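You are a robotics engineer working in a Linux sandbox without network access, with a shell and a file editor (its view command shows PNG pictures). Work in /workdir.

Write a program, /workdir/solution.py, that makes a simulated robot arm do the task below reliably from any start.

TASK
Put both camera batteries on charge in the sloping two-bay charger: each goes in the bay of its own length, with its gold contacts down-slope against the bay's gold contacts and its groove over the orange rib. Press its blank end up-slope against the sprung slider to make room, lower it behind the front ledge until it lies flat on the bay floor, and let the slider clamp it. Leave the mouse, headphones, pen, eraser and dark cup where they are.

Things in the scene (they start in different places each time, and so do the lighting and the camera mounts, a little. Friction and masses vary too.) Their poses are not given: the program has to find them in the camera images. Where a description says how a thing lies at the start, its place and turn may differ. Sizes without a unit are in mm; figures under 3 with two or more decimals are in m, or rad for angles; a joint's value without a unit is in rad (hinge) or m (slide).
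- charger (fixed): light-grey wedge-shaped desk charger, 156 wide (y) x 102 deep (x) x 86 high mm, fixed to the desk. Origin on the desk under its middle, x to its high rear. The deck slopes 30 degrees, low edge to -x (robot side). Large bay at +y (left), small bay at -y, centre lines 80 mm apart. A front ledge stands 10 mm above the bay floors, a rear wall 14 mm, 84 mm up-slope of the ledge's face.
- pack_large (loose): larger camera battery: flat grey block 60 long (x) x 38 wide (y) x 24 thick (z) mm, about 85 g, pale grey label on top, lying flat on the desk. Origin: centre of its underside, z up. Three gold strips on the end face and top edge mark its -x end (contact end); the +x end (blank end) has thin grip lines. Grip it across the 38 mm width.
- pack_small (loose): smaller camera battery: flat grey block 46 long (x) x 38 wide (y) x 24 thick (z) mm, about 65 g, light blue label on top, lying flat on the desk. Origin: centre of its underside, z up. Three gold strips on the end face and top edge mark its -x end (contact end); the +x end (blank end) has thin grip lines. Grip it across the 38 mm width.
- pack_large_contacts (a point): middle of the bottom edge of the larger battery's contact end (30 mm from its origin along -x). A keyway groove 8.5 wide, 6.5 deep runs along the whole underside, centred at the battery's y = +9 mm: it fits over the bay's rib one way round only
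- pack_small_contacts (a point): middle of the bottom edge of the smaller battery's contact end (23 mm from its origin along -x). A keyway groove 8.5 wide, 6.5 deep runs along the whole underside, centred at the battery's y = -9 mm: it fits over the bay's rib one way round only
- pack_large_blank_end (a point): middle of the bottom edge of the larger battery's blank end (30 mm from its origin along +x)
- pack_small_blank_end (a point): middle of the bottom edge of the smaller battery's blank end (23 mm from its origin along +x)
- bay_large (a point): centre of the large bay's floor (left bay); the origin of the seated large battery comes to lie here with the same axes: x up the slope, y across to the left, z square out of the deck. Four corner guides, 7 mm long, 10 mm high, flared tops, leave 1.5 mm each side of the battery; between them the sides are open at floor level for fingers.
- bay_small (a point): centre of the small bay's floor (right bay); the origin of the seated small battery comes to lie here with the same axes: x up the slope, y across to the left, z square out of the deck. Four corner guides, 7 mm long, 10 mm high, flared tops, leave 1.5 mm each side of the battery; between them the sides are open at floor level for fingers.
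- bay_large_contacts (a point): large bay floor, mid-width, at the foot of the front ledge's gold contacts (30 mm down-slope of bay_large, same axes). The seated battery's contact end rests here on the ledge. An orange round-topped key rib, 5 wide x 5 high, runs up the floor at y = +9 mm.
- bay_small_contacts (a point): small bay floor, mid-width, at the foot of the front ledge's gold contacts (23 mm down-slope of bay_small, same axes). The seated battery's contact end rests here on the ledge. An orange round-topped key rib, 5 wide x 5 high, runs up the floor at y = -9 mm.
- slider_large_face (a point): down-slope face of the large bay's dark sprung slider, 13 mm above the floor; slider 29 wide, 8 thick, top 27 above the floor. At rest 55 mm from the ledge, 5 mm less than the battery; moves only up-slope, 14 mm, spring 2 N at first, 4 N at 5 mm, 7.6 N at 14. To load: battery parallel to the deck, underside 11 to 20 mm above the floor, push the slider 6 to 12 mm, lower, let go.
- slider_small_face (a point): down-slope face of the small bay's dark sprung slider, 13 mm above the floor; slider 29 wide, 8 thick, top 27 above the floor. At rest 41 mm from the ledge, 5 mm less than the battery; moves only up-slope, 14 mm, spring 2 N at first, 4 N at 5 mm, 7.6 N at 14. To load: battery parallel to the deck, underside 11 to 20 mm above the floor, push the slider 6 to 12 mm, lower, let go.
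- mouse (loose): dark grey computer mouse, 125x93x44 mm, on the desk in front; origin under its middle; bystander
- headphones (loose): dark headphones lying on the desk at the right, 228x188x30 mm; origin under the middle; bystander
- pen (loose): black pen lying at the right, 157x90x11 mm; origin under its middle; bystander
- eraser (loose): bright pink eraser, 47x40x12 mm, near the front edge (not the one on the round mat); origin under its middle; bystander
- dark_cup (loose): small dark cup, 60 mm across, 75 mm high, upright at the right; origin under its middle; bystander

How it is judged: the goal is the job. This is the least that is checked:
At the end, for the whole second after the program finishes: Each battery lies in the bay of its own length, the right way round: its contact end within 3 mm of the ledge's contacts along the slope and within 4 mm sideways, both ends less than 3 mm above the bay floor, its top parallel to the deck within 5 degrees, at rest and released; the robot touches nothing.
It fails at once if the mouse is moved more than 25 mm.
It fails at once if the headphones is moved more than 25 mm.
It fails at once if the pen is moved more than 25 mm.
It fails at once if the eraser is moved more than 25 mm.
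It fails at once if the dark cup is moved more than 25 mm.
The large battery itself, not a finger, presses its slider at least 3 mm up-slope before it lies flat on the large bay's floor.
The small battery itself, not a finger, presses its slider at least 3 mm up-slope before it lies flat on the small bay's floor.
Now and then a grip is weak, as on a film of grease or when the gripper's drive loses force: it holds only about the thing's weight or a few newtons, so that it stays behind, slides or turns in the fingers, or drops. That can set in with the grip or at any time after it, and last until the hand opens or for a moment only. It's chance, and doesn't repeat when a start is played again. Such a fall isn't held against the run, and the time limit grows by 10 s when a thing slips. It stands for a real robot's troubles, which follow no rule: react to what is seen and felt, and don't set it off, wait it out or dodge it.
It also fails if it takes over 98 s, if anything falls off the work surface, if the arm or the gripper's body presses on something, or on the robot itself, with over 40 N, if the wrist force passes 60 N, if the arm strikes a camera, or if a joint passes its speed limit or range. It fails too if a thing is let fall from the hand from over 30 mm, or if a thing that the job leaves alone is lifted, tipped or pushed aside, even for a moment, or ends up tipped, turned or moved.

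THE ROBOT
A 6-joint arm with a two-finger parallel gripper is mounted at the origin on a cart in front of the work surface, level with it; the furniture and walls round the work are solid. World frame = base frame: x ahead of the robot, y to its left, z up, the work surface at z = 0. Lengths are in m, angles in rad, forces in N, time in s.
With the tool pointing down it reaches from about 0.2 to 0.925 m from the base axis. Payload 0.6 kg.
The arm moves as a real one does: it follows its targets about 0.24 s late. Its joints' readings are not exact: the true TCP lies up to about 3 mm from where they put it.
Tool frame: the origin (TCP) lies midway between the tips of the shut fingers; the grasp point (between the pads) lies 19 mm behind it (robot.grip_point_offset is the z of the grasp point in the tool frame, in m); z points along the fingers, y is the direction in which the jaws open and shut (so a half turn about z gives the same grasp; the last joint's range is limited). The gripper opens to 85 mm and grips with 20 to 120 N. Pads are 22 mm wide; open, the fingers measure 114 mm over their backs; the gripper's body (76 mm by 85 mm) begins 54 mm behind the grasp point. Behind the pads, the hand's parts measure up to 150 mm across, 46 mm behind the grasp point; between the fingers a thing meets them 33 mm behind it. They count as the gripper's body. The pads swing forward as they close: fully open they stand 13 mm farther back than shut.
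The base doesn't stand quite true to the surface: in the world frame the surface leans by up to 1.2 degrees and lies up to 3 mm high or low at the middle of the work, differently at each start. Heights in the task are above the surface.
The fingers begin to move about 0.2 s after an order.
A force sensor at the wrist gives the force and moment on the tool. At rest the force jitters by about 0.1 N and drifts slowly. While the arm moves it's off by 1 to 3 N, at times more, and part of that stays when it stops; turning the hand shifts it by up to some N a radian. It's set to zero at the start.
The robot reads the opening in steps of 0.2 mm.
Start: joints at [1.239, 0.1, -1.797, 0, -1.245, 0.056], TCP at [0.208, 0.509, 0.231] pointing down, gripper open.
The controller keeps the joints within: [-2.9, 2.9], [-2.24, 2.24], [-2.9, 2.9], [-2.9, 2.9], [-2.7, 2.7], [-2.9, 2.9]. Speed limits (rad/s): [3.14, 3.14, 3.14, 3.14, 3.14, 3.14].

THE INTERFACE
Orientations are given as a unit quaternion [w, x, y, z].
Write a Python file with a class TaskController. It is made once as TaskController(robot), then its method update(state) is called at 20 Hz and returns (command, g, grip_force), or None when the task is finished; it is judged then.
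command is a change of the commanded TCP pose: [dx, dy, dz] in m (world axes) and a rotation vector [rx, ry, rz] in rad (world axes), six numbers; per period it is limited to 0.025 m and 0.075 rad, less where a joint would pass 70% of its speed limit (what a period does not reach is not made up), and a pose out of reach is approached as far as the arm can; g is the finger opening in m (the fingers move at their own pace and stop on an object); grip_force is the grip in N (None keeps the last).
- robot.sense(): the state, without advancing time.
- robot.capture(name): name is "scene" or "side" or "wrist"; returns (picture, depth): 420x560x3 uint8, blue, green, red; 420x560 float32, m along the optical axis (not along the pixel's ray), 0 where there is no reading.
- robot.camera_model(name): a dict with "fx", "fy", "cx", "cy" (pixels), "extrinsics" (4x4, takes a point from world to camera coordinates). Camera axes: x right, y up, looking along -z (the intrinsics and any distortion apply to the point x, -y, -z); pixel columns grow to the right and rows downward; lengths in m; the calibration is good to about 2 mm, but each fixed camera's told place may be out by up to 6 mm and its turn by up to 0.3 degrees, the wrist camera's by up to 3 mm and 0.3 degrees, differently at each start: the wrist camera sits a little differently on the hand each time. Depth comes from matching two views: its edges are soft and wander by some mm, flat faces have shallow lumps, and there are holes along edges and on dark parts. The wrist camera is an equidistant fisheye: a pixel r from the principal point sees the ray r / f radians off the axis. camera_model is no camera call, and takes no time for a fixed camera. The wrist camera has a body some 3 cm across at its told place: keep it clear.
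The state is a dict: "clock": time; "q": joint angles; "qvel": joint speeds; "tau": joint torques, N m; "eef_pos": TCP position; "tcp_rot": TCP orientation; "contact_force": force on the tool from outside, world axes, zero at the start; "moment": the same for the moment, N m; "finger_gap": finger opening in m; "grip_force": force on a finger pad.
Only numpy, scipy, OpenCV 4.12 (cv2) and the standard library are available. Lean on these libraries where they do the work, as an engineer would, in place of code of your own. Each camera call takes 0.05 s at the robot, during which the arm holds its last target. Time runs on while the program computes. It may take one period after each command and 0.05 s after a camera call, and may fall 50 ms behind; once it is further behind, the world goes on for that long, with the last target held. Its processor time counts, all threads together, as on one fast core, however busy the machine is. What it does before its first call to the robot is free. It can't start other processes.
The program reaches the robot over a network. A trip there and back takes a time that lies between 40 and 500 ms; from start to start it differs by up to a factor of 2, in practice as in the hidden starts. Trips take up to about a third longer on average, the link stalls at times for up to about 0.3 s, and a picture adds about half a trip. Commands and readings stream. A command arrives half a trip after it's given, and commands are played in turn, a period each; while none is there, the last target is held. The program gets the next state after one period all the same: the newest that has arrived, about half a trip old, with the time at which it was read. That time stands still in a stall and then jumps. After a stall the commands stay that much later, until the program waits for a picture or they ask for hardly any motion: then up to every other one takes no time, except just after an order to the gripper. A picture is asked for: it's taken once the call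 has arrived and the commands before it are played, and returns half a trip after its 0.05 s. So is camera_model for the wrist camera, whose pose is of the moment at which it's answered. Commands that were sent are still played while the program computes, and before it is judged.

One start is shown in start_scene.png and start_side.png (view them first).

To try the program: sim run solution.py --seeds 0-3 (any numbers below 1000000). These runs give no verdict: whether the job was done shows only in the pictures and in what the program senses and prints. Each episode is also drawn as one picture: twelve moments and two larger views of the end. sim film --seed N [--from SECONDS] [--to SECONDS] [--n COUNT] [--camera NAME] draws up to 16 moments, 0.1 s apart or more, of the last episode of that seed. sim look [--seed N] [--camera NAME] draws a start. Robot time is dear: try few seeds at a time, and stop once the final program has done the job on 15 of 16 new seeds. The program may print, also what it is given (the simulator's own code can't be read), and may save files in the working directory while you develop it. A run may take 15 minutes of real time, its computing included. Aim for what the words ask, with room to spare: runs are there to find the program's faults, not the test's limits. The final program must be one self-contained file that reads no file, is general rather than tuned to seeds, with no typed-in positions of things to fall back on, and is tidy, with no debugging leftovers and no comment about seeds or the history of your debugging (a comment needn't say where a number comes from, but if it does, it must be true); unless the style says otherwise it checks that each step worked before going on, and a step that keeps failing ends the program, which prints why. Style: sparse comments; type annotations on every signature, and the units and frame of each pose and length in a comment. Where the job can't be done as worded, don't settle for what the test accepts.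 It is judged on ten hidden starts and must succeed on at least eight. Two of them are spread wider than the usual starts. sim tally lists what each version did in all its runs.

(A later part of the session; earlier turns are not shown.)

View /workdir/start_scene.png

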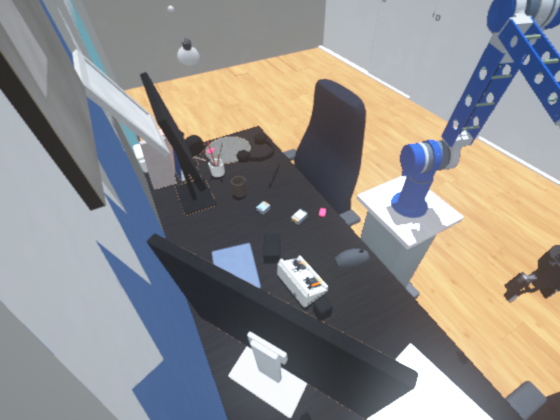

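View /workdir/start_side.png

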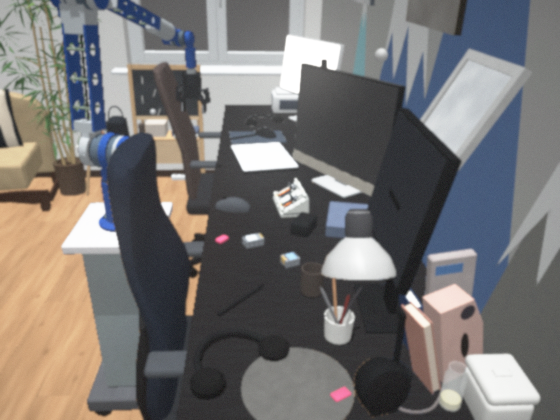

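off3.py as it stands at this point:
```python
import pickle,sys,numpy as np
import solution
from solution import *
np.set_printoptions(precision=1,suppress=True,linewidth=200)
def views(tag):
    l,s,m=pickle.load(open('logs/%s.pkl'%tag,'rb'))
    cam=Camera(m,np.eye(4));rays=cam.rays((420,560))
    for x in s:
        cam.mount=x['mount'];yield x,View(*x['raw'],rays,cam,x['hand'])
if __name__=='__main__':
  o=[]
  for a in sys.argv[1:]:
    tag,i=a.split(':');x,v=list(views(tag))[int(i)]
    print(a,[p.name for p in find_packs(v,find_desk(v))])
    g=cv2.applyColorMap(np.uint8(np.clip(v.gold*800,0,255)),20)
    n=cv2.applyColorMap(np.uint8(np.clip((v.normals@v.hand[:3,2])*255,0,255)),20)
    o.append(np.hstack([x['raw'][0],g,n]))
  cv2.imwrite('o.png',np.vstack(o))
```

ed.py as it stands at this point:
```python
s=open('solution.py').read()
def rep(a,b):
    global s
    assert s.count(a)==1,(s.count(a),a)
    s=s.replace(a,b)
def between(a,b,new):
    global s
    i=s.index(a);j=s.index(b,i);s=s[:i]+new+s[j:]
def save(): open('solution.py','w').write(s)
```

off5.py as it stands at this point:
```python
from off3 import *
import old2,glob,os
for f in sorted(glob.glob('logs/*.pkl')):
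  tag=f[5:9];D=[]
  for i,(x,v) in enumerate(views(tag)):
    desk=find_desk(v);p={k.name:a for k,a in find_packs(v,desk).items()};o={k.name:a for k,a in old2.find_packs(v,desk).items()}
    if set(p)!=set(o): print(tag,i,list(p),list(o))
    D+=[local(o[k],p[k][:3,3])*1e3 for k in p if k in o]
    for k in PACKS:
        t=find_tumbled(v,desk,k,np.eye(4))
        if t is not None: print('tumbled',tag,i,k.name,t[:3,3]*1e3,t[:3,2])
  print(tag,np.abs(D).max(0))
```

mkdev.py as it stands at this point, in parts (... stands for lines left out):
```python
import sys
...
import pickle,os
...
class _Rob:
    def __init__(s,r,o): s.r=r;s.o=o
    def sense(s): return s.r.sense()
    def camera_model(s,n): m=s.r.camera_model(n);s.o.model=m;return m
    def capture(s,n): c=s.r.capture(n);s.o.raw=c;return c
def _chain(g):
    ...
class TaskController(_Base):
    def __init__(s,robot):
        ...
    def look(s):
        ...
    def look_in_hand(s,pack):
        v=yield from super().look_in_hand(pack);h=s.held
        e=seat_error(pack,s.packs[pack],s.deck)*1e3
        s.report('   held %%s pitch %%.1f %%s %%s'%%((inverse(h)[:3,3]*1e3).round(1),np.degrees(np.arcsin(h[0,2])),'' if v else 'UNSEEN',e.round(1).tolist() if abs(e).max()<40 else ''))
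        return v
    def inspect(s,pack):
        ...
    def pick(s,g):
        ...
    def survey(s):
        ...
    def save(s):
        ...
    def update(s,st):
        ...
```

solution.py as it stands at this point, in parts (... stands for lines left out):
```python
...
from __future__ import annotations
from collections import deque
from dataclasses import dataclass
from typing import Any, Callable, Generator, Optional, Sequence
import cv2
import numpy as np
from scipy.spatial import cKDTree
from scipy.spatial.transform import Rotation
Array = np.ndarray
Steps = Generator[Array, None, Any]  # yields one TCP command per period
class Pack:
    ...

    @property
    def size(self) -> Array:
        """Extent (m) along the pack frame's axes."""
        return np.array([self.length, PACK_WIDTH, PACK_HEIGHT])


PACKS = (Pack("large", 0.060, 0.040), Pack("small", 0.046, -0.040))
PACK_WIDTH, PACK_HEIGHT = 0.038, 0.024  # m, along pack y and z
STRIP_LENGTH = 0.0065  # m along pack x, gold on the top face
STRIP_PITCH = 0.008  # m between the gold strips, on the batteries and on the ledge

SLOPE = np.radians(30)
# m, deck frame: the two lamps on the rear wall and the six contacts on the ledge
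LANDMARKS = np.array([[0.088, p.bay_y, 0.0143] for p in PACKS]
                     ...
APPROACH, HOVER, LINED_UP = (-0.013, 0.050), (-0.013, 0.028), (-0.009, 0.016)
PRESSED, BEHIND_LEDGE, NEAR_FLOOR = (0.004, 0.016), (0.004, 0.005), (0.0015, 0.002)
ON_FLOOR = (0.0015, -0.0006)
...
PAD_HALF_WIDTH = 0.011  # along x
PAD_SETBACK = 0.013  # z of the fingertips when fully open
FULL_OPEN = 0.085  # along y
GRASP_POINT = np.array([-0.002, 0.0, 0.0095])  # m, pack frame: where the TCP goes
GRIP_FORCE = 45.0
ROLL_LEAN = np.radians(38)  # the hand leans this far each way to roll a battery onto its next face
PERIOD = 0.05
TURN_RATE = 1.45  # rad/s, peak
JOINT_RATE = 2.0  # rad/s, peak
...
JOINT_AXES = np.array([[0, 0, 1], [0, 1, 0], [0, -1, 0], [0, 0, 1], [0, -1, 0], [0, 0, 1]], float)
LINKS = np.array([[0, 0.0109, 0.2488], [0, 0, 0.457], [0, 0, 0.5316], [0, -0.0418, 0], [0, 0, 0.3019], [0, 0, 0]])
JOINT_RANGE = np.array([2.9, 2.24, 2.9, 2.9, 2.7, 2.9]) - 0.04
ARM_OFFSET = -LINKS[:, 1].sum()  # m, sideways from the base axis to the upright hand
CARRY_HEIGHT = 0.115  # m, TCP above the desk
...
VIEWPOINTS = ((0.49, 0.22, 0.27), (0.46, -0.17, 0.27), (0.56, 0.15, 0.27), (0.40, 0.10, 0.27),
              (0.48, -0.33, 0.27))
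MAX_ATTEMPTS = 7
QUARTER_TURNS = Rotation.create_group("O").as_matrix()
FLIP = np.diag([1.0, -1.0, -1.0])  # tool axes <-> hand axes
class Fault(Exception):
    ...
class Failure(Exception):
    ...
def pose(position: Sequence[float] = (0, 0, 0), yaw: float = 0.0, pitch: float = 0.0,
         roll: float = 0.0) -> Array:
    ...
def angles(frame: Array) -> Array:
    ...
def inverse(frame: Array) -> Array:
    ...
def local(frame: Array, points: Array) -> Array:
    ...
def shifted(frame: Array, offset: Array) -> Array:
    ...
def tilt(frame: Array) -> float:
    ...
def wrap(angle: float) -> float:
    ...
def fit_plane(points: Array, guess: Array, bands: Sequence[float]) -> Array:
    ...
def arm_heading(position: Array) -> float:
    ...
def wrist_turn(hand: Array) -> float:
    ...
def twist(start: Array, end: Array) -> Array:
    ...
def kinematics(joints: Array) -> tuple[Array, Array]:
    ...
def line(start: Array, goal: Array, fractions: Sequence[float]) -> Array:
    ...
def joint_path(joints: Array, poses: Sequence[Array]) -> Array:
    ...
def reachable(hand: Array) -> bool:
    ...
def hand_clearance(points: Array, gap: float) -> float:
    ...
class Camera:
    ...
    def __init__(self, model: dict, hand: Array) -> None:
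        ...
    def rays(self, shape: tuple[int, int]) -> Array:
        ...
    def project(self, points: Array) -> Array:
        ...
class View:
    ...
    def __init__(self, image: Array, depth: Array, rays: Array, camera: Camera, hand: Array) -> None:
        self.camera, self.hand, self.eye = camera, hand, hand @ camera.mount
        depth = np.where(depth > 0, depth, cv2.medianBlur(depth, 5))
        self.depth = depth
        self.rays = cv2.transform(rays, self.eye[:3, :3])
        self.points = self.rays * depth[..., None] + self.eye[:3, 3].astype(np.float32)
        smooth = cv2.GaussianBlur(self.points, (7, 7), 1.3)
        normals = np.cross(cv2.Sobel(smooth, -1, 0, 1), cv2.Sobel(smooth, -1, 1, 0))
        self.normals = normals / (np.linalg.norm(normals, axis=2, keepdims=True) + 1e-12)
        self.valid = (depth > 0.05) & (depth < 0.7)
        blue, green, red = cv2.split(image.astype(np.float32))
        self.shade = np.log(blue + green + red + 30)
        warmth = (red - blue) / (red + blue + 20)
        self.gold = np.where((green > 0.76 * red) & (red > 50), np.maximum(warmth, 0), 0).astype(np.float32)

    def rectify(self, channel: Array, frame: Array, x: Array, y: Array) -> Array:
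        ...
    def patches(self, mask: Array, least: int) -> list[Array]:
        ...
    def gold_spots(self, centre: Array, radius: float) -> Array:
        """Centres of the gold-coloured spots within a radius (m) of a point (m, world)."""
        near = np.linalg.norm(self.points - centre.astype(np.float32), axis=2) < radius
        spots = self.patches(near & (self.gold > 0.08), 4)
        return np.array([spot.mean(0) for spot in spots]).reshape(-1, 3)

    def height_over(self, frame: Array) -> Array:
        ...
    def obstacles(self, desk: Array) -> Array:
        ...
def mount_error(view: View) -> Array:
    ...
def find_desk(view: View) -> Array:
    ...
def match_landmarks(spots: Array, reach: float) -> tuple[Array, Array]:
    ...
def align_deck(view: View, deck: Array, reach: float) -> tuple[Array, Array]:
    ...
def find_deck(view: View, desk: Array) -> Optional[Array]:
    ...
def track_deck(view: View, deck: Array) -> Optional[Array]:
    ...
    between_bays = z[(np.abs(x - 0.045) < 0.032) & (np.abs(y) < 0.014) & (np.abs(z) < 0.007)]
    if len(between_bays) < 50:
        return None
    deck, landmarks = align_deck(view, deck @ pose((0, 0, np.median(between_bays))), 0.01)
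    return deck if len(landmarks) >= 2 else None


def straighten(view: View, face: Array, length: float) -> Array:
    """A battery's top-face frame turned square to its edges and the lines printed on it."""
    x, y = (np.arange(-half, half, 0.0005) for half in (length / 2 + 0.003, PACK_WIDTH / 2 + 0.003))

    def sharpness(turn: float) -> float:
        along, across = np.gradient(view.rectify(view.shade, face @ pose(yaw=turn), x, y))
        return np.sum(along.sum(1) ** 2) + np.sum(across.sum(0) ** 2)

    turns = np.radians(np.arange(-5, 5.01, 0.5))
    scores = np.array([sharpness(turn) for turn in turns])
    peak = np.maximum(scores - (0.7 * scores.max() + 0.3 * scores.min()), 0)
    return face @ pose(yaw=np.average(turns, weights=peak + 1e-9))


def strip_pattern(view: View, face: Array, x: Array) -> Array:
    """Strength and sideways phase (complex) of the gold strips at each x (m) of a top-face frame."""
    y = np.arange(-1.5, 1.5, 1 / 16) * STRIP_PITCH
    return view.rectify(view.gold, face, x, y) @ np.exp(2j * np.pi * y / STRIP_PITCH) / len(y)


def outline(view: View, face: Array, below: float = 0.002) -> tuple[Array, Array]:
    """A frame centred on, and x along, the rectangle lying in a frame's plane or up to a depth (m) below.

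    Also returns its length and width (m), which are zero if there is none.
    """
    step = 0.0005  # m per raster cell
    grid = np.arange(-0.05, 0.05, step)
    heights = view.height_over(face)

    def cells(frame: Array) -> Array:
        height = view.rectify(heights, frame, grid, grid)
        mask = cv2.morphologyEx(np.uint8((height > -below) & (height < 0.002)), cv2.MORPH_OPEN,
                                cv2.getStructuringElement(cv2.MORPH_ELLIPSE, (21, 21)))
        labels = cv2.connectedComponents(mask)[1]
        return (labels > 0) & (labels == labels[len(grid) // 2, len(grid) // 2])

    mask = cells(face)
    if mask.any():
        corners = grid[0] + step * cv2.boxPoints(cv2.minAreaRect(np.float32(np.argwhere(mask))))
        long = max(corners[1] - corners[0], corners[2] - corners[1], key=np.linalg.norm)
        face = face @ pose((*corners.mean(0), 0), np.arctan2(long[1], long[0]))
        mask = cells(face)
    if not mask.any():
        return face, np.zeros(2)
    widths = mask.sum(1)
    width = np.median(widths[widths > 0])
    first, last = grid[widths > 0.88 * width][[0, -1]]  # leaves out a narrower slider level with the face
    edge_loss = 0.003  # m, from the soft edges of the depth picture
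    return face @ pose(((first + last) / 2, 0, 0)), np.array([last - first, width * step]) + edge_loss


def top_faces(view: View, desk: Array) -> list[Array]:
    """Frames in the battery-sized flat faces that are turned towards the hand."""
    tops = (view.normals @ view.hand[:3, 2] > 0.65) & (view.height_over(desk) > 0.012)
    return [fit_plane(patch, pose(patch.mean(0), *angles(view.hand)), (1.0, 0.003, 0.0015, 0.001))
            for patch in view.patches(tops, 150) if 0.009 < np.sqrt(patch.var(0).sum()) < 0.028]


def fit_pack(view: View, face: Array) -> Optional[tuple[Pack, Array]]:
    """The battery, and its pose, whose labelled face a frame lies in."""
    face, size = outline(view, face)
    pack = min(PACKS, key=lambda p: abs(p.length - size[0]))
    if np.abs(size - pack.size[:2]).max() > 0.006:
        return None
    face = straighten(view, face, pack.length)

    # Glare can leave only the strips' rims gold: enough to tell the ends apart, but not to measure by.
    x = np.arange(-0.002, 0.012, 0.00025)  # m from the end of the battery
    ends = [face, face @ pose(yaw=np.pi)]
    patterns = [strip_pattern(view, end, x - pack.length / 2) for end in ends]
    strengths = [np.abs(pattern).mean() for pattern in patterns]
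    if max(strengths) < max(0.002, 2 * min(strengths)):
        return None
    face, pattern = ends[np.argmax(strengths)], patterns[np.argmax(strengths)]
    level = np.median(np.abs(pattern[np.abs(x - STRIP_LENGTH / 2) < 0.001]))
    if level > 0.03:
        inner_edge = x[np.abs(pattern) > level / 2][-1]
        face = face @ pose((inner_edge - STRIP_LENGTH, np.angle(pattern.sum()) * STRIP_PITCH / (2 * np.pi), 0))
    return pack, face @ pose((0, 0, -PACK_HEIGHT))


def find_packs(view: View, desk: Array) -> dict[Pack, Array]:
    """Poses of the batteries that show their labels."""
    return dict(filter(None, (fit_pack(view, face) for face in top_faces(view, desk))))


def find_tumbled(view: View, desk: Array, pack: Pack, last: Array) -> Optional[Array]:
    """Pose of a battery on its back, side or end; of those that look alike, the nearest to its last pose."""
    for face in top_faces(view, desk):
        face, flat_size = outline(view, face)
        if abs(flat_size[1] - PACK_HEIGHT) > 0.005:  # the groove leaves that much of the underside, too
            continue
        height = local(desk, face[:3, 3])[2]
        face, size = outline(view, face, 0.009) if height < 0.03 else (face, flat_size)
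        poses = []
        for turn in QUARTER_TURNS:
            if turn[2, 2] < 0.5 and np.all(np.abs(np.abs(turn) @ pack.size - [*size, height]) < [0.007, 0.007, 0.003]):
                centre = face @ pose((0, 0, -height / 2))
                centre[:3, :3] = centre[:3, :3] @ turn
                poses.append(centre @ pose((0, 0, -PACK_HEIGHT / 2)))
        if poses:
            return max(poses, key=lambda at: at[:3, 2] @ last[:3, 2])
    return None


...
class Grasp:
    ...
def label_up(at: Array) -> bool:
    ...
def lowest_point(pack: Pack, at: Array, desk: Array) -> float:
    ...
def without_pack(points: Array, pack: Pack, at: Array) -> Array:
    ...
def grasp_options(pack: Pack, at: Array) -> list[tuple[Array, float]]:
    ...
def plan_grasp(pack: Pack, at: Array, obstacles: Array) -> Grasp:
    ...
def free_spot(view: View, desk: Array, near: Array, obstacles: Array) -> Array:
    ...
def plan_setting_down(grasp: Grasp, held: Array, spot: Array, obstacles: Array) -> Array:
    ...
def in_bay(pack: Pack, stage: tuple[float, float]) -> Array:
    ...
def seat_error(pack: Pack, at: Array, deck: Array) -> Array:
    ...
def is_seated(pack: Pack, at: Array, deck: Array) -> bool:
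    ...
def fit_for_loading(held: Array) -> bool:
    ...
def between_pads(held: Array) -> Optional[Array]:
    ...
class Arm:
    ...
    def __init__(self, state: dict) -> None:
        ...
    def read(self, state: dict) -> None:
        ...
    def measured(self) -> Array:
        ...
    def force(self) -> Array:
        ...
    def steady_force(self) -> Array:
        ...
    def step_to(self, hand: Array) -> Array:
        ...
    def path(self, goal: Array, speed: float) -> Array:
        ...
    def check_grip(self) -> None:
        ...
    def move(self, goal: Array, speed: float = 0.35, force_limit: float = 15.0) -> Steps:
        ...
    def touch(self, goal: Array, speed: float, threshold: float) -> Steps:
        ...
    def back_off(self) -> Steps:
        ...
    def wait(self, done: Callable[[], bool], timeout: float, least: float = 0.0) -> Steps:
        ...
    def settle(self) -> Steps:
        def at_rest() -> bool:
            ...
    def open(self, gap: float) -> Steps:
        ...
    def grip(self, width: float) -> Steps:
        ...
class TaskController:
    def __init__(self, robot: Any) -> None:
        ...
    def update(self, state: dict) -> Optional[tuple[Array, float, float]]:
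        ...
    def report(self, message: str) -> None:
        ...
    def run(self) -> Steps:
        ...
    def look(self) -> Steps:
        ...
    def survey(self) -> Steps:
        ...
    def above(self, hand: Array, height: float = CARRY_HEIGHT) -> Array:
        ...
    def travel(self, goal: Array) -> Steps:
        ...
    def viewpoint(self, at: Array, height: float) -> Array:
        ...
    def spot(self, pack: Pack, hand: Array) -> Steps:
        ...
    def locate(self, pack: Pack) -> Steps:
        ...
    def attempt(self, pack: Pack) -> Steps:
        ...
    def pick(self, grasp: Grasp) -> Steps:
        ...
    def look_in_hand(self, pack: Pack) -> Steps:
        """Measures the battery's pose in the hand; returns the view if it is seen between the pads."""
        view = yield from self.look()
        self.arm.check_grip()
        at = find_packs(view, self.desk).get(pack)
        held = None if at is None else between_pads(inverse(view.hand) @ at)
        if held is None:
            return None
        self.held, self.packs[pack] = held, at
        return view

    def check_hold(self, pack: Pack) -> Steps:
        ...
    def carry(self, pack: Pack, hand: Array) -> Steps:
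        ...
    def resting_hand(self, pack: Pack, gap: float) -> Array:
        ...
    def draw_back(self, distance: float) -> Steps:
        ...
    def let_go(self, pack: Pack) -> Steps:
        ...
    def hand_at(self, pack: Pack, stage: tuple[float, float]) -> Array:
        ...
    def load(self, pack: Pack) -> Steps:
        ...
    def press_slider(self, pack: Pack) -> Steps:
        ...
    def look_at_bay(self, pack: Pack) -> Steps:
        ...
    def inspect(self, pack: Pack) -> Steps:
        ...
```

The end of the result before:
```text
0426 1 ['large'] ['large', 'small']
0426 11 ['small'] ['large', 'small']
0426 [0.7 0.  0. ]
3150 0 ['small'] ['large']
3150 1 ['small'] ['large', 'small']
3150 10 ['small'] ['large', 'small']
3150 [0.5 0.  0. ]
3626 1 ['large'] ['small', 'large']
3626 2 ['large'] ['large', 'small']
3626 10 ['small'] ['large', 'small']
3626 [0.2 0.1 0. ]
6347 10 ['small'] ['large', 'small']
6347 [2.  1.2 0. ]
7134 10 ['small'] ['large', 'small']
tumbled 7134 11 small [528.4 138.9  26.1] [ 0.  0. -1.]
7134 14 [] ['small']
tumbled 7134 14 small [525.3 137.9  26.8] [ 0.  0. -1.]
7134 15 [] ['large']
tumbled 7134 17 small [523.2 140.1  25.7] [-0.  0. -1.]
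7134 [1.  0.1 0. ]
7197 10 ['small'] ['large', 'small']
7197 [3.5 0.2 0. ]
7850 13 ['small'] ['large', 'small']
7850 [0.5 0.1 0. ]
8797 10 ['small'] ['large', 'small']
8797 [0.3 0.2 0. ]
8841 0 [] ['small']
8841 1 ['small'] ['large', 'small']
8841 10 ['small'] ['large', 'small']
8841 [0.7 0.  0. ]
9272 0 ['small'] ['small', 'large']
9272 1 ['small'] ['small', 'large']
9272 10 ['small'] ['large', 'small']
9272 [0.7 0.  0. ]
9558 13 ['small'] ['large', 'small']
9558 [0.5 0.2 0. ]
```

```bash
cd /workdir; cat > off6.py <<'E'
from off3 import *
import old2,glob,os
rows=[]
for f in sorted(glob.glob('logs/*.pkl')):
  tag=f[5:9]
  for i,(x,v) in enumerate(views(tag)):
    desk=find_desk(v)
    for k,a in old2.find_packs(v,desk).items():
        face=a@pose((0,0,.024));f2,size=outline(v,face);e=local(face,v.eye[:3,3]);r=np.linalg.norm(e)
        c=v.rectify(x['raw'][0],face,np.arange(0,.012,.001),np.arange(-.01,.01,.001)).reshape(-1,3).mean(0)
        rows.append((r,np.degrees(np.arccos(e[2]/r)),(size[0]-k.length)*1e3,(size[1]-.038)*1e3,k.name,tag,i,c.round()))
rows.sort(key=lambda r:r[0])
for r in rows[::4]+rows[-25:]: print('%.2f %3.0f %5.1f %5.1f'%r[:4],*r[4:])
E
python3 off6.py
```

```text
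0.11  82 -14.0 -12.5 small 7134 14 [68. 64. 61.]
0.14  28  -2.0   1.8 small 7850 11 [237. 221. 194.]
0.14  28  -2.5   1.0 large 7850 3 [246. 244. 241.]
0.14  29  -2.0   1.5 small 9272 8 [225. 206. 178.]
0.14  29  -1.5   1.0 large 3626 3 [241. 241. 243.]
0.14  28  -2.5   1.5 small 3626 8 [254. 239. 214.]
0.14  29  -2.5   1.0 large 9272 4 [222. 217. 212.]
0.14  28  -2.0   1.0 large 3150 4 [211. 213. 215.]
0.14  28  -2.5   2.0 small 0426 10 [208. 187. 159.]
0.14  27  -3.0   2.5 small 7134 8 [255. 255. 230.]
0.14  28  -2.0   1.0 large 8797 3 [223. 219. 217.]
0.14  28  -3.5   2.0 small 8797 10 [207. 188. 160.]
0.14  27  -2.5   3.0 small 7134 9 [207. 190. 162.]
0.14  27  -2.0   1.5 large 9558 6 [255. 255. 253.]
0.14  29  -1.5   1.0 large 7197 4 [208. 205. 202.]
0.14  27  -2.0   1.5 small 9558 13 [211. 190. 162.]
0.14  29  -2.5   1.5 small 7197 10 [204. 184. 156.]
0.14  29  -2.5   1.0 large 9558 4 [236. 232. 229.]
0.17  35  -8.5   0.5 large 7850 13 [213. 211. 208.]
0.17  35 -10.0   1.0 large 8797 10 [214. 211. 208.]
0.17  36 -12.0   1.5 large 7197 10 [215. 211. 209.]
0.18  31  -1.5   1.5 large 6347 9 [218. 213. 209.]
0.18  31  -1.0   1.0 large 3150 9 [210. 213. 214.]
0.18  30  -1.5   1.0 large 9558 12 [220. 216. 213.]
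0.21  16  -2.5   1.0 large 9272 11 [221. 216. 212.]
0.21  16  -1.5   1.0 large 6347 11 [221. 216. 212.]
0.21  16  -1.5   1.0 large 3626 11 [203. 204. 204.]
0.21  16  -1.5   1.0 large 3150 6 [212. 215. 215.]
0.21  16  -1.5   1.0 large 7197 6 [212. 209. 207.]
0.21  15  -7.5   1.0 large 9558 14 [220. 216. 215.]
0.22  16  -2.5   1.5 large 8841 11 [214. 214. 214.]
0.22  18  -2.5   0.5 small 9558 14 [212. 192. 164.]
0.23  11  -2.0   0.5 small 6347 7 [255. 255. 255.]
0.23  11  -2.5   0.0 large 0426 2 [224. 220. 218.]
0.23  10  -2.0   0.3 small 7850 7 [230. 214. 187.]
0.23  10  -1.5   0.5 small 0426 8 [222. 204. 180.]
0.23   9  -2.0   0.5 large 8841 2 [255. 255. 255.]
0.24   8  -2.0   0.5 large 9558 2 [255. 255. 255.]
0.25  53  -2.0   1.0 small 8841 3 [255. 255. 254.]
0.27  31  -2.5  -0.5 small 6347 2 [255. 255. 250.]
0.33  37  -3.5   1.0 large 7134 12 [153. 153. 152.]
0.39   6  -4.5  -0.5 large 9558 1 [255. 255. 255.]
0.40  15  -6.5   1.0 large 9272 1 [255. 255. 255.]
0.41  18 -11.5  -0.5 large 8841 1 [255. 255. 255.]
0.42  21 -13.0  -2.0 large 8797 1 [255. 255. 255.]
0.42  24  -3.5  -0.5 large 3626 1 [255. 255. 255.]
0.43  28  -5.5  -0.5 small 9272 1 [255. 255. 234.]
0.45  30  -3.0  -1.0 large 7850 1 [255. 255. 255.]
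0.51  41  -5.5  -1.0 small 3626 0 [192. 176. 151.]
0.57  48  -7.0   0.0 small 8841 0 [198. 183. 156.]
0.41  21  -2.5  -2.5 small 8797 1 [255. 255. 241.]
0.42  21 -13.0  -2.0 large 8797 1 [255. 255. 255.]
0.42  21  -3.5  -0.5 large 7197 1 [255. 255. 255.]
0.42  21  -4.5  -2.5 small 7197 1 [255. 255. 254.]
0.42  24 -10.0  -1.0 large 3150 1 [255. 255. 255.]
0.42  24  -3.5  -0.5 large 3626 1 [255. 255. 255.]
0.43  25  -4.0  -1.0 small 7850 1 [255. 255. 241.]
0.43  27  -3.5  -1.0 small 0426 0 [213. 193. 165.]
0.43  26  -2.0   0.5 small 3150 1 [255. 255. 255.]
0.43  28  -5.5  -0.5 small 9272 1 [255. 255. 234.]
0.44  30  -3.5  -1.5 small 9272 0 [208. 187. 157.]
0.44  29  -2.5  -0.5 small 7850 0 [208. 190. 162.]
0.44  29  -9.5  -1.0 small 0426 1 [255. 255. 241.]
0.45  30  -3.0  -1.0 large 7850 1 [255. 255. 255.]
0.45  30  -5.0  -1.5 large 3150 0 [220. 215. 214.]
0.46  32 -12.5   0.0 large 8797 0 [213. 211. 208.]
0.47  36  -5.5  -0.5 small 7197 0 [127. 111.  90.]
0.51  41  -5.5  -1.0 small 3626 0 [192. 176. 151.]
0.51  42  -3.0  -0.5 small 9558 0 [212. 195. 165.]
0.53  45  -6.5  -0.5 large 9272 0 [214. 210. 205.]
0.56  47  -2.0   1.5 large 6347 0 [213. 211. 211.]
0.57  48  -7.0   0.0 small 8841 0 [198. 183. 156.]
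0.58  48  -5.5  -1.5 large 9558 0 [214. 210. 208.]
0.58  51  -3.0  -1.5 large 7134 0 [217. 212. 210.]
0.63  53  -3.5  -1.5 large 7197 0 [213. 210. 208.]
```

```bash
cd /workdir; python3 - <<'E'
from ed import *
between("    step = 0.0005  # m per raster cell\n    grid = np.arange(-0.05","def top_faces",'''    step = 0.0005  # m per raster cell
    grid = np.arange(-0.05, 0.05, step)
    height = view.rectify(view.height_over(face), face, grid, grid)
    mask = cv2.morphologyEx(np.uint8((height > -below) & (height < 0.002)), cv2.MORPH_OPEN,
                            cv2.getStructuringElement(cv2.MORPH_ELLIPSE, (21, 21)))
    labels = cv2.connectedComponents(mask)[1]
    middle = labels[len(grid) // 2, len(grid) // 2]
    if not middle:
        return face, np.zeros(2)
    corners = grid[0] + step * cv2.boxPoints(cv2.minAreaRect(np.float32(np.argwhere(labels == middle))))
    short, long = sorted((corners[1] - corners[0], corners[2] - corners[1]), key=np.linalg.norm)
    edge_loss = 0.002  # m, from the soft edges of the depth picture
    return (face @ pose((*corners.mean(0), 0), np.arctan2(long[1], long[0])),
            np.linalg.norm([long, short], axis=1) + edge_loss)


''')
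between("def fit_pack","def find_packs",'''def fit_pack(view: View, face: Array) -> Optional[tuple[Pack, Array]]:
    """The battery, and its pose, whose labelled face a frame lies in."""
    face, (length, width) = outline(view, face)
    middle = np.arange(-0.004, 0.004, 0.001)
    blue_label = view.rectify(view.warmth, face, middle, middle).mean() < -0.07
    pack = SMALL if blue_label or length < (SMALL.length + LARGE.length) / 2 else LARGE
    # The slider's top adds to the length when it is level with the label.
    if not -0.006 < length - pack.length < 0.013 or abs(width - PACK_WIDTH) > 0.005:
        return None
    face = straighten(view, face, pack.length)

    # Glare can leave only the strips' rims gold: enough to tell the ends apart, but not to measure by.
    x = np.arange(-0.002, 0.012, 0.00025)  # m from the end of the outline
    ends = [face, face @ pose(yaw=np.pi)]
    patterns = [strip_pattern(view, end, x - length / 2) for end in ends]
    strengths = [np.abs(pattern).mean() for pattern in patterns]
    if max(strengths) < max(0.002, 2 * min(strengths)):
        return None
    face, pattern = ends[np.argmax(strengths)], patterns[np.argmax(strengths)]
    level = np.median(np.abs(pattern[np.abs(x - STRIP_LENGTH / 2) < 0.001]))
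    if level > 0.03:
        contact_end = x[np.abs(pattern) > level / 2][-1] - STRIP_LENGTH - length / 2
        face = face @ pose((contact_end + pack.length / 2, np.angle(pattern.sum()) * STRIP_PITCH / (2 * np.pi), 0))
    return pack, face @ pose((0, 0, -PACK_HEIGHT))


''')
rep('PACKS = (Pack("large", 0.060, 0.040), Pack("small", 0.046, -0.040))','PACKS = LARGE, SMALL = Pack("large", 0.060, 0.040), Pack("small", 0.046, -0.040)')
rep("""        warmth = (red - blue) / (red + blue + 20)
        self.gold = np.where((green > 0.76 * red) & (red > 50), np.maximum(warmth, 0), 0).astype(np.float32)
""","""        self.warmth = (red - blue) / (red + blue + 20)
        self.gold = np.maximum(self.warmth, 0) * ((green > 0.76 * red) & (red > 50))
""")
rep("< max(0.002, 2 * min","< max(0.0025, 2 * min")
rep("np.linalg.norm(self.points - centre","np.linalg.norm(self.points - centre")
rep("view.height_over(desk) > 0.012)\n","view.height_over(desk) > 0.012)\n")
rep("""    return dict(filter(None, (fit_pack(view, face) for face in top_faces(view, desk))))
""","""    fits = filter(None, (fit_pack(view, face) for face in top_faces(view, desk)))
    return dict(sorted(fits, key=lambda fit: fit[1][:3, 2] @ view.hand[:3, 2]))
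""")
save()
E
python3 off5.py
```

```text
tumbled 0426 10 large [587.5 186.4  39.1] [0.1 1.  0. ]
0426 [0.3 0.  0. ]
tumbled 3150 9 large [491.6 200.3  31.4] [-0.1  1.   0.1]
3150 [0. 0. 0.]
tumbled 3626 9 large [533.6 144.9  30.5] [-0.2  1.   0. ]
3626 [3.  0.5 0. ]
tumbled 6347 9 large [592.4  97.1  34.3] [0. 1. 0.]
6347 [0.1 0.  0. ]
tumbled 7134 9 large [671.7  77.3  34.8] [0.1 1.  0.1]
tumbled 7134 10 large [670.8  76.2  34.8] [0.1 1.  0.1]
tumbled 7134 11 small [526.7 139.   26.1] [ 0.  0. -1.]
tumbled 7134 13 large [668.   80.3  32.5] [0.2 1.  0.1]
tumbled 7134 14 small [524.3 137.9  26.8] [ 0.  0. -1.]
tumbled 7134 17 small [524.3 140.   25.7] [-0.  0. -1.]
7134 [0.3 0.  0. ]
tumbled 7197 6 small [378.8  95.2  18.3] [0.2 0.9 0.3]
tumbled 7197 9 large [580.  209.6  36. ] [0.2 1.  0. ]
tumbled 7197 11 small [379.2  93.7  19.4] [0.1 1.  0.2]
7197 [0.2 0.  0. ]
tumbled 7850 12 large [639.7 216.   33.8] [-0.1  1.   0. ]
7850 [0.2 0.  0. ]
tumbled 8797 9 large [656.5 125.4  27.3] [-0.1  1.   0.1]
8797 [0.1 0.  0. ]
tumbled 8841 0 large [597.2  88.3  30.1] [0.4 0.9 0.3]
tumbled 8841 9 large [604.8  84.2  34. ] [0.2 1.  0.1]
8841 [0.1 0.  0. ]
tumbled 9272 5 small [500.6 100.6  19.8] [0.4 0.5 0.8]
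tumbled 9272 9 large [542.2  73.2  35.9] [0.3 0.9 0.1]
tumbled 9272 10 large [541.7  72.5  36.3] [0.2 1.  0. ]
9272 [0.1 0.  0. ]
tumbled 9558 8 small [583.8 172.2  16.6] [0.4 0.5 0.8]
tumbled 9558 12 large [626.8 148.6  32.4] [0.2 1.  0. ]
9558 [2.2 1.3 0. ]
```

```bash
cd /workdir; python3 - <<'E'
from ed import *
rep("""    fits = filter(None, (fit_pack(view, face) for face in top_faces(view, desk)))
    return dict(sorted(fits, key=lambda fit: fit[1][:3, 2] @ view.hand[:3, 2]))
""","""    return dict(filter(None, (fit_pack(view, face) for face in top_faces(view, desk))))
""")
between("    return [fit_plane(patch, pose(patch.mean(0), *angles","def fit_pack",'''    faces = [fit_plane(patch, pose(patch.mean(0), *angles(view.hand)), (1.0, 0.003, 0.0015, 0.001))
             for patch in view.patches(tops, 150) if 0.009 < np.sqrt(patch.var(0).sum()) < 0.028]
    return [face for face in faces if face[:3, 2] @ view.hand[:3, 2] > 0.65]


''')
rep("""        if abs(flat_size[1] - PACK_HEIGHT) > 0.005:  # the groove leaves that much of the underside, too
            continue
""","""        # The flat part of the underside beside the groove is as wide as a side or an end.
        if abs(flat_size[1] - PACK_HEIGHT) > 0.005 or tilt(inverse(desk) @ face) > np.radians(6):
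            continue
""")
rep("outline(view, face, 0.009) if height < 0.03 else (face, flat_size)","outline(view, face, 0.009)")
save()
E
python3 off5.py | grep -v "\]$"; python3 off5.py | grep tumbled; python3 mkdev.py; sim run dev.py --seeds 5,11,12,13
```

```text
tumbled 7134 11 small [526.7 139.   26.1] [ 0.  0. -1.]
tumbled 7134 14 small [524.3 137.9  26.8] [ 0.  0. -1.]
tumbled 7134 17 small [524.3 140.   25.7] [-0.  0. -1.]
seed 5: ran (61.9 s, 1.57 s of it while the program computed)
  peaks (forces smoothed over 0.04 s; joint_speed as a share of its limit): {'wrist_N': 11.72, 'joint_speed': 0.6}
  printed:
    tag 7134
      5.8 s:    deck [0.607 0.164 0.029] [ -6.8 -29.7   1.5]
      8.0 s:    pick lean 0.0 at [ 0.523 -0.205  0.006] yaw 19 clear 10.6 open 54 load True
     12.6 s:    held [-2.6  0.   9.5] pitch -0.0  
     16.5 s:    held [-1.5  0.   9.5] pitch 0.0  [[-14.1, 0.1, 28.1], [-14.1, -0.6, 28.1]]
     19.1 s:    held [-1.4  0.   9.5] pitch 0.2  [[3.4, -0.2, 15.8], [3.4, -1.3, 15.6]]
     22.0 s:    held [-1.5  0.   9.5] pitch 0.0  [[3.0, 1.3, 2.6], [2.9, -1.3, 2.8]]
     26.1 s: the large battery is seated
     26.1 s:    | large [-0.1  0.3  0.6] [ 0.  -0.2  0.5]
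     29.4 s:    pick lean 0.0 at [ 0.521 -0.287  0.005] yaw 40 clear 66.7 open 54 load True
     33.9 s:    held [-2.3  0.   9.6] pitch 0.1  
     33.9 s:    WEAK 9.5 ['load', 'carry']
     34.1 s: small battery: it slipped out of the fingers
     40.8 s:    pick lean 0.0 at [ 0.519 -0.288  0.005] yaw 35 clear 59.5 open 54 load True
     45.3 s:    held [-1.9  0.   9.3] pitch 0.3  
     49.3 s:    held [-0.6  0.   9.3] pitch 0.3  [[-14.3, 0.1, 28.0], [-14.3, -0.4, 28.0]]
     52.0 s:    held [-0.6  0.   9.3] pitch 0.4  [[3.5, -0.2, 15.7], [3.4, -0.8, 15.6]]
     55.5 s:    held [-0.6  0.   9.3] pitch 0.0  [[3.2, 1.2, 2.7], [3.1, 0.1, 3.1]]
     60.4 s: the small battery is seated
     60.4 s:    | large [-0.2  0.3  0.3] [-0.1 -0.1 -0.2] | small [-0.3  1.6  0.8] [ 0.2 -0.2 -0.1]
     60.4 s: both batteries are seated
seed 11: ran (47.86 s, 1.27 s of it while the program computed)
  peaks (forces smoothed over 0.04 s; joint_speed as a share of its limit): {'wrist_N': 12.32, 'joint_speed': 0.55}
  printed:
    tag 4476
      5.6 s:    deck [0.529 0.212 0.021] [-13.3 -30.3  -0.3]
      8.0 s:    pick lean 0.0 at [0.528 0.046 0.003] yaw -59 clear 19.5 open 54 load True
     12.4 s:    held [-2.9  0.   9.8] pitch -0.1  
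     15.7 s:    held [-2.9  0.   9.8] pitch -0.1  [[-13.0, -0.1, 28.1], [-13.0, -0.2, 28.1]]
     18.4 s:    held [-2.8  0.   9.8] pitch -0.0  [[3.6, -0.2, 15.9], [3.6, -1.1, 15.8]]
     21.1 s:    held [-2.8  0.   9.8] pitch -0.4  [[2.7, 0.7, 2.4], [2.6, -2.4, 2.8]]
     25.0 s: the large battery is seated
     25.0 s:    | large [-0.1 -0.3  0.3] [-0.1 -0.2 -0.1]
     28.5 s:    pick lean 0.0 at [ 0.504 -0.35   0.006] yaw 2 clear 40.6 open 54 load True
     32.9 s:    held [-1.  0. 10.] pitch 0.0  
     37.2 s:    held [-1.3  0.   9.9] pitch -0.0  [[-12.7, -0.2, 28.1], [-12.7, -0.7, 28.2]]
     39.7 s:    held [-1.3  0.   9.9] pitch 0.1  [[3.6, -0.4, 15.9], [3.6, -0.8, 15.7]]
     42.5 s:    held [-1.1  0.   9.9] pitch -0.3  [[1.8, 0.0, 1.9], [1.7, -1.2, 2.3]]
     46.4 s: the small battery is seated
     46.4 s:    | large [-0.1 -0.1  0.3] [-0.2 -0.2 -0.1] | small [-0.1 -0.4  0.4] [-0.4 -0.5 -0.2]
     46.4 s: both batteries are seated
seed 12: ran (82.23 s, 1.89 s of it while the program computed)
  peaks (forces smoothed over 0.04 s; joint_speed as a share of its limit): {'wrist_N': 10.66, 'joint_speed': 0.63}
  printed:
    tag 1474
      5.7 s:    deck [0.545 0.23  0.024] [ -9.2 -30.6   0. ]
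      9.0 s:    pick lean 0.0 at [ 0.576 -0.338  0.012] yaw 128 clear 70.1 open 54 load True
     12.0 s:    WEAK 20.6 ['pick', 'pick']
     12.3 s: large battery: the grip has gone weak
     13.4 s:    held [-1.5  0.  10.1] pitch 0.1  
     14.0 s:    WEAK 14.5 ['move']
     17.4 s:    pick lean 0.0 at [ 0.576 -0.338  0.012] yaw 128 clear 69.9 open 54 load True
     21.8 s:    held [-1.5  0.  10.3] pitch 0.0  
     26.8 s:    held [-1.   0.  10.3] pitch 0.1  [[-13.5, 0.2, 28.2], [-13.5, -1.0, 28.1]]
     29.8 s:    held [-1.   0.  10.3] pitch 0.2  [[3.8, 0.1, 15.9], [3.8, -2.4, 15.8]]
     30.8 s:    held [-0.9  0.  10.3] pitch 0.3  [[4.0, 0.1, 16.0], [3.9, -2.3, 15.9]]
     31.9 s:    held [-0.9  0.  10.3] pitch 0.3  [[4.1, 0.2, 15.9], [4.0, -2.2, 16.0]]
     31.9 s: large battery: it does not press the slider back
     36.9 s:    held [-1.5  0.  10.3] pitch 0.1  
     41.1 s:    pick lean 0.0 at [ 0.576 -0.338  0.012] yaw 128 clear 70.2 open 54 load True
     45.5 s:    held [-1.7  0.  10.4] pitch -0.1  
     50.7 s:    held [-1.2  0.  10.3] pitch -0.1  [[-13.5, 0.1, 28.1], [-13.5, -1.2, 28.1]]
     53.2 s:    held [-1.2  0.  10.3] pitch 0.1  [[3.7, 0.0, 15.9], [3.7, -1.9, 15.7]]
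     56.1 s:    held [-1.   0.  10.3] pitch -0.0  [[1.7, 0.6, 2.0], [1.5, -3.8, 2.1]]
     60.2 s: the large battery is seated
     60.2 s:    | large [ 0.3 -0.4  0.4] [-0.  -0.1 -0.1]
     62.9 s:    pick lean 0.0 at [ 0.487 -0.02   0.008] yaw -66 clear 44.3 open 54 load True
     67.4 s:    held [-3.   0.  10.1] pitch -0.2  
     71.2 s:    held [-3.   0.  10.2] pitch -0.1  [[-13.0, -0.0, 28.0], [-13.0, -0.7, 28.0]]
     73.7 s:    held [-2.8  0.  10.2] pitch 0.0  [[3.5, -0.2, 15.9], [3.5, -1.1, 15.8]]
     76.8 s:    held [-2.9  0.  10.2] pitch -0.5  [[1.8, 0.3, 1.9], [1.8, -0.7, 2.3]]
     80.7 s: the small battery is seated
     80.7 s:    | small [-0.1  0.4  0.3] [ 0.9 -0.2 -0.1] | large [ 0.1 -0.1  0.3] [-0.2 -0.2 -0.1]
     80.7 s: both batteries are seated
seed 13: ran (49.51 s, 1.24 s of it while the program computed)
  peaks (forces smoothed over 0.04 s; joint_speed as a share of its limit): {'wrist_N': 8.89, 'joint_speed': 0.61}
  printed:
    tag 2033
      5.5 s:    deck [0.534 0.339 0.031] [ -7.  -29.3   0.5]
      7.7 s:    pick lean 0.0 at [ 0.484 -0.283  0.01 ] yaw 49 clear 57.3 open 54 load True
     12.1 s:    held [-2.6  0.  10.3] pitch 0.2  
     16.8 s:    held [-1.4  0.  10.3] pitch 0.3  [[-14.3, 0.0, 28.1], [-14.3, -0.8, 28.1]]
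     19.4 s:    held [-1.1  0.  10.3] pitch 0.3  [[3.3, -0.0, 15.8], [3.2, -1.7, 15.7]]
     22.2 s:    held [-1.1  0.  10.3] pitch 0.2  [[2.1, 0.2, 2.3], [2.1, -1.4, 2.4]]
     26.4 s: the large battery is seated
     26.4 s:    | large [ 0.1 -0.1  0.4] [ 0.2 -0.1  0.1]
     30.1 s:    pick lean 0.0 at [ 0.447 -0.164  0.011] yaw 79 clear 35.0 open 54 load True
     34.5 s:    held [-1.3  0.  10.5] pitch -0.1  
     38.8 s:    held [-1.3  0.  10.5] pitch -0.1  [[-13.0, 0.0, 28.2], [-13.0, -0.5, 28.2]]
     41.2 s:    held [-1.3  0.  10.5] pitch 0.1  [[3.6, -0.2, 15.9], [3.6, -0.6, 15.7]]
     44.1 s:    held [-1.3  0.  10.5] pitch -0.5  [[1.7, 0.2, 1.9], [1.7, -0.7, 2.4]]
     48.0 s: the small battery is seated
     48.0 s:    | small [-0.  -0.1  0.1] [ 0.6 -0.1  0. ] | large [ 0.  -0.2  0.4] [-0.1 -0.1  0.1]
     48.0 s: both batteries are seated
seed 5 drawn, picture: /workdir/pics/film_24_5.png
seed 11 drawn, picture: /workdir/pics/film_24_11.png
seed 12 drawn, picture: /workdir/pics/film_24_12.png
seed 13 drawn, picture: /workdir/pics/film_24_13.png
4 run
```

```bash
cd /workdir; cat > z2.py <<'E'
from off3 import *
st=solution.straighten;o=[]
def w(v,face,L):
    r=st(v,face,L)
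    if np.linalg.norm(local(v.hand,face[:3,3]))<.03:
        print(np.degrees(angles(inverse(v.hand)@face)),np.degrees(angles(inverse(v.hand)@r)))
        X,Y=np.arange(.04,-.04,-.00015),np.arange(.03,-.03,-.00015)
        f=face@pose(yaw=-angles(inverse(v.hand)@face)[0])
        im=v.rectify(img,f,X,Y)
        for y in (19,0,-19): cv2.line(im,(int((30-y)/.15),0),(int((30-y)/.15),600),(0,160,0))
        o.append(im)
    return r
solution.straighten=w
V=list(views('1474'))
for i in (5,7,13,14):
    x,v=V[i];img=x['raw'][0];print(x['t']);find_packs(v,x['desk'])
cv2.imwrite('o.png',np.hstack(o))
E
python3 z2.py
```

View /workdir/o.png

```text
21.8083
[0.  0.  0.2] [-0.3  0.   0.2]
29.7833
[0.  0.2 0.2] [-2.3  0.2  0.2]
50.675
[-0.  -0.1  0.2] [-1.3 -0.1  0.2]
53.1917
[0.  0.1 0.2] [-1.8  0.1  0.2]
```

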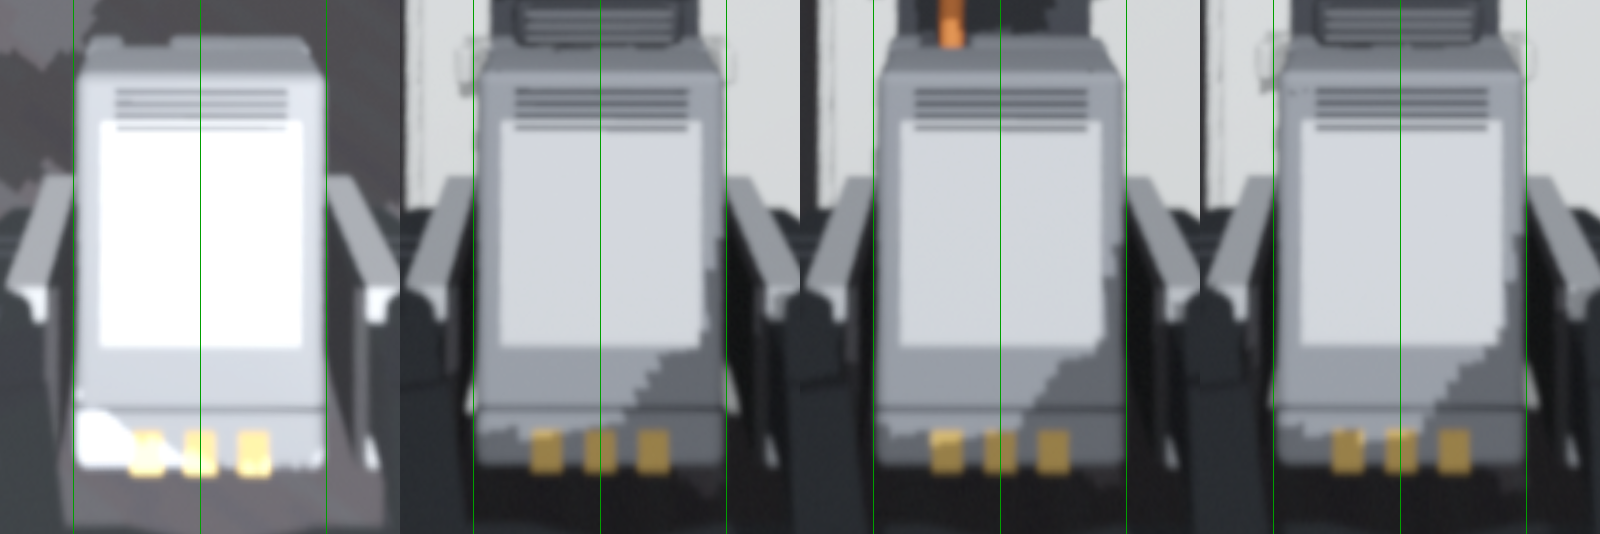

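```bash
cd /workdir; python3 - <<'E'
from ed import *
between("def straighten","def strip_pattern","")
rep("    face = straighten(view, face, pack.length)\n","")
rep("        self.shade = np.log(blue + green + red + 30)\n","")
rep("self.held, self.packs[pack] = held, at","self.held, self.packs[pack] = held, view.hand @ held")
save()
s2=open('mkdev.py').read()
s2=s2.replace("e=seat_error(pack,s.packs[pack],s.deck)*1e3\n","e=seat_error(pack,s.packs[pack],s.deck)*1e3\n        if v: s.report('      raw yaw %%.1f'%%np.degrees(angles(inverse(v.hand)@find_packs(v,s.desk)[pack])[0])) if 'load' not in s.ch else 0\n")
open('mkdev.py','w').write(s2)
E
python3 mkdev.py "[('pk.name==\"small\" and \"press_slider\" in s.ch and h[0]>20',.4)]"; cp dev.py dev_a.py
python3 mkdev.py "[('pk.name==\"large\" and \"look_at_bay\" in s.ch',.4)]"; cp dev.py dev_b.py
python3 mkdev.py "[('pk.name==\"large\" and \"carry\" in s.ch and h[1]>-60 ',.4)]"; cp dev.py dev_c.py
sim run dev_a.py --seeds 6; sim run dev_b.py --seeds 9;  sim run dev_c.py --seeds 10
```

```text
seed 6: ran (55.83 s, 1.12 s of it while the program computed)
  peaks (forces smoothed over 0.04 s; joint_speed as a share of its limit): {'wrist_N': 14.64, 'joint_speed': 0.6}
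  printed:
    tag 6347
      5.6 s:    deck [0.524 0.18  0.029] [ -3.5 -28.9   0.6]
      7.8 s:    pick lean 0.0 at [ 0.605 -0.175  0.009] yaw -20 clear 9.2 open 54 load True
     10.9 s:    WEAK 19.4 ['pick', 'pick']
     11.2 s: large battery: the grip has gone weak
     12.4 s: large battery: it slipped out of the fingers
     14.5 s:    pick lean 0.0 at [ 0.604 -0.174  0.01 ] yaw -20 clear 8.2 open 54 load True
     18.9 s:       raw yaw -0.0
     18.9 s:    held [-2.6  0.   9.9] pitch 0.1  
     22.9 s:    held [-2.7  0.   9.8] pitch 0.1  [[-12.9, 0.1, 28.2], [-12.9, 0.1, 28.2]]
     25.5 s:    held [-2.5  0.   9.8] pitch 0.2  [[3.3, -0.2, 16.0], [3.3, -0.2, 15.8]]
     28.2 s:    held [-2.7  0.   9.8] pitch 0.1  [[3.1, 1.0, 2.6], [3.1, 1.0, 2.8]]
     32.4 s: the large battery is seated
     32.4 s:    | large [-0.   0.7  0.4] [ 0.1 -0.2 -0.1]
     35.7 s:    pick lean 0.0 at [ 0.523 -0.25   0.01 ] yaw 56 clear 121.6 open 54 load True
     40.1 s:       raw yaw 0.0
     40.1 s:    held [-1.6  0.   9.8] pitch 0.2  
     44.3 s:    held [-1.4  0.   9.8] pitch 0.2  [[-13.2, -0.1, 28.1], [-13.2, -0.1, 28.1]]
     46.9 s:    held [-1.3  0.   9.8] pitch 0.2  [[3.4, -0.5, 15.8], [3.4, -0.5, 15.8]]
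     50.4 s:    held [-1.4  0.   9.8] pitch -0.2  [[3.4, 1.2, 2.7], [3.4, 1.2, 3.1]]
     54.3 s: the small battery is seated
     54.3 s:    | large [-0.3  0.6  0.2] [-0.  -0.2 -0.5] | small [-0.3  0.1  0.9] [-0.  -0.2 -0.9]
     54.3 s: both batteries are seated
seed 6 drawn, picture: /workdir/pics/film_25_6.png
1 run
seed 9: ran (65.29 s, 1.38 s of it while the program computed)
  peaks (forces smoothed over 0.04 s; joint_speed as a share of its limit): {'wrist_N': 12.11, 'joint_speed': 0.61}
  printed:
    tag 8797
      5.5 s:    deck [0.578 0.195 0.023] [  8.2 -29.3  -0. ]
      8.4 s:    pick lean 0.0 at [ 0.516 -0.013  0.008] yaw 95 clear 38.0 open 54 load True
     12.8 s:       raw yaw 0.0
     12.8 s:    held [-1.4  0.  10.3] pitch 0.2  
    INJECT pk.name=="large" and "look_at_bay" in s.ch 15.9917
     16.4 s:    WEAK 0.0 ['load', 'look_at_bay']
     17.0 s: large battery: it slipped out of the fingers
     22.5 s:    pick lean 0.0 at [0.505 0.232 0.006] yaw -9 clear 37.1 open 54 load True
     27.0 s:       raw yaw 0.0
     27.0 s:    held [-2.4  0.  10.1] pitch 0.0  
     30.1 s:    held [-2.4  0.  10. ] pitch -0.0  [[-13.0, -0.0, 28.0], [-13.0, -0.0, 28.1]]
     32.8 s:    held [-2.5  0.  10. ] pitch 0.2  [[3.5, -0.3, 15.9], [3.5, -0.3, 15.6]]
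     35.7 s:    held [-2.5  0.  10. ] pitch 0.1  [[3.2, 0.8, 2.6], [3.2, 0.8, 2.9]]
     40.0 s: the large battery is seated
     40.0 s:    | large [0.1 0.6 0.5] [ 0.1 -0.2  0.2]
     43.6 s:    pick lean 0.0 at [ 0.491 -0.312  0.01 ] yaw 67 clear 38.6 open 54 load True
     47.1 s:    WEAK 24.6 ['pick', 'pick']
     48.2 s:       raw yaw 0.0
     48.2 s:    held [-1.   0.  10.2] pitch 0.2  
     49.1 s:    WEAK 24.3 ['load', 'carry']
     51.2 s:    WEAK 24.2 ['load', 'move']
     52.4 s:    held [-0.7  0.  10.1] pitch 0.3  [[-13.3, -0.1, 28.1], [-13.3, -0.1, 28.1]]
     53.2 s:    WEAK 24.2 ['load', 'press_slider']
     55.0 s:    held [ 1.3  0.  10.7] pitch 2.9  [[1.0, -0.3, 16.4], [0.9, -0.3, 14.2]]
     56.6 s:    held [ 1.4  0.  10.7] pitch 3.0  [[3.8, -0.1, 16.0], [3.8, -0.1, 16.0]]
     59.6 s:    held [ 1.3  0.  10.7] pitch 2.8  [[3.2, 0.3, 2.9], [3.2, 0.3, 3.3]]
     63.8 s: the small battery is seated
     63.8 s:    | large [0.2 0.6 0.3] [-0.1 -0.1 -0.1] | small [-0.3  0.2  0.4] [-0.1 -0.2  0. ]
     63.8 s: both batteries are seated
seed 9 drawn, picture: /workdir/pics/film_26_9.png
1 run
seed 10: ran (62.39 s, 1.2 s of it while the program computed)
  peaks (forces smoothed over 0.04 s; joint_speed as a share of its limit): {'wrist_N': 11.48, 'joint_speed': 0.41}
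  printed:
    tag 8841
      5.9 s:    deck [0.547 0.175 0.03 ] [-10.2 -28.9   0.8]
      9.1 s:    pick lean 0.0 at [ 0.556 -0.289  0.008] yaw -128 clear 79.7 open 54 load True
     13.7 s:       raw yaw 0.0
     13.7 s:    held [-2.2  0.   9.8] pitch -0.1  
    INJECT pk.name=="large" and "carry" in s.ch and h[1]>-60  13.8
     14.2 s:    WEAK 0.0 ['load', 'carry']
     14.6 s: large battery: the grip has gone weak
     14.8 s: large battery: it slipped out of the fingers
     19.7 s:    pick lean 0.0 at [ 0.562 -0.282  0.008] yaw -124 clear 89.1 open 54 load True
     24.3 s:       raw yaw 0.0
     24.3 s:    held [-2.4  0.   9.6] pitch 0.0  
     28.6 s:    held [-2.6  0.   9.5] pitch 0.1  [[-12.9, 0.1, 28.1], [-12.9, 0.1, 28.0]]
     31.3 s:    held [-2.6  0.   9.5] pitch 0.2  [[3.5, -0.2, 15.8], [3.5, -0.2, 15.6]]
     34.2 s:    held [-2.5  0.   9.6] pitch 0.1  [[1.5, 0.3, 2.0], [1.5, 0.3, 2.1]]
     38.4 s: the large battery is seated
     38.4 s:    | large [ 0.2 -0.9  0.3] [-1.9 -0.1  0.2]
     41.3 s:    pick lean 0.0 at [ 0.418 -0.17   0.011] yaw -50 clear 45.6 open 54 load True
     45.9 s:       raw yaw -0.0
     45.9 s:    held [-1.9  0.   9.8] pitch 0.1  
     49.6 s:    held [-1.9  0.   9.8] pitch 0.2  [[-13.0, -0.0, 28.1], [-13.0, -0.0, 28.1]]
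     52.3 s:    held [-1.7  0.   9.8] pitch 0.2  [[3.5, -0.3, 15.9], [3.5, -0.4, 15.8]]
     55.9 s:    held [-1.8  0.   9.8] pitch -0.2  [[3.4, 1.1, 2.6], [3.4, 1.1, 3.1]]
     60.9 s: the small battery is seated
     60.9 s:    | small [0.  0.8 0.2] [ 0.  -0.4 -0.2] | large [-0.1 -0.8  0.3] [-1.4 -0.2  0.1]
     60.9 s: both batteries are seated
seed 10 drawn, picture: /workdir/pics/film_27_10.png
1 run
```

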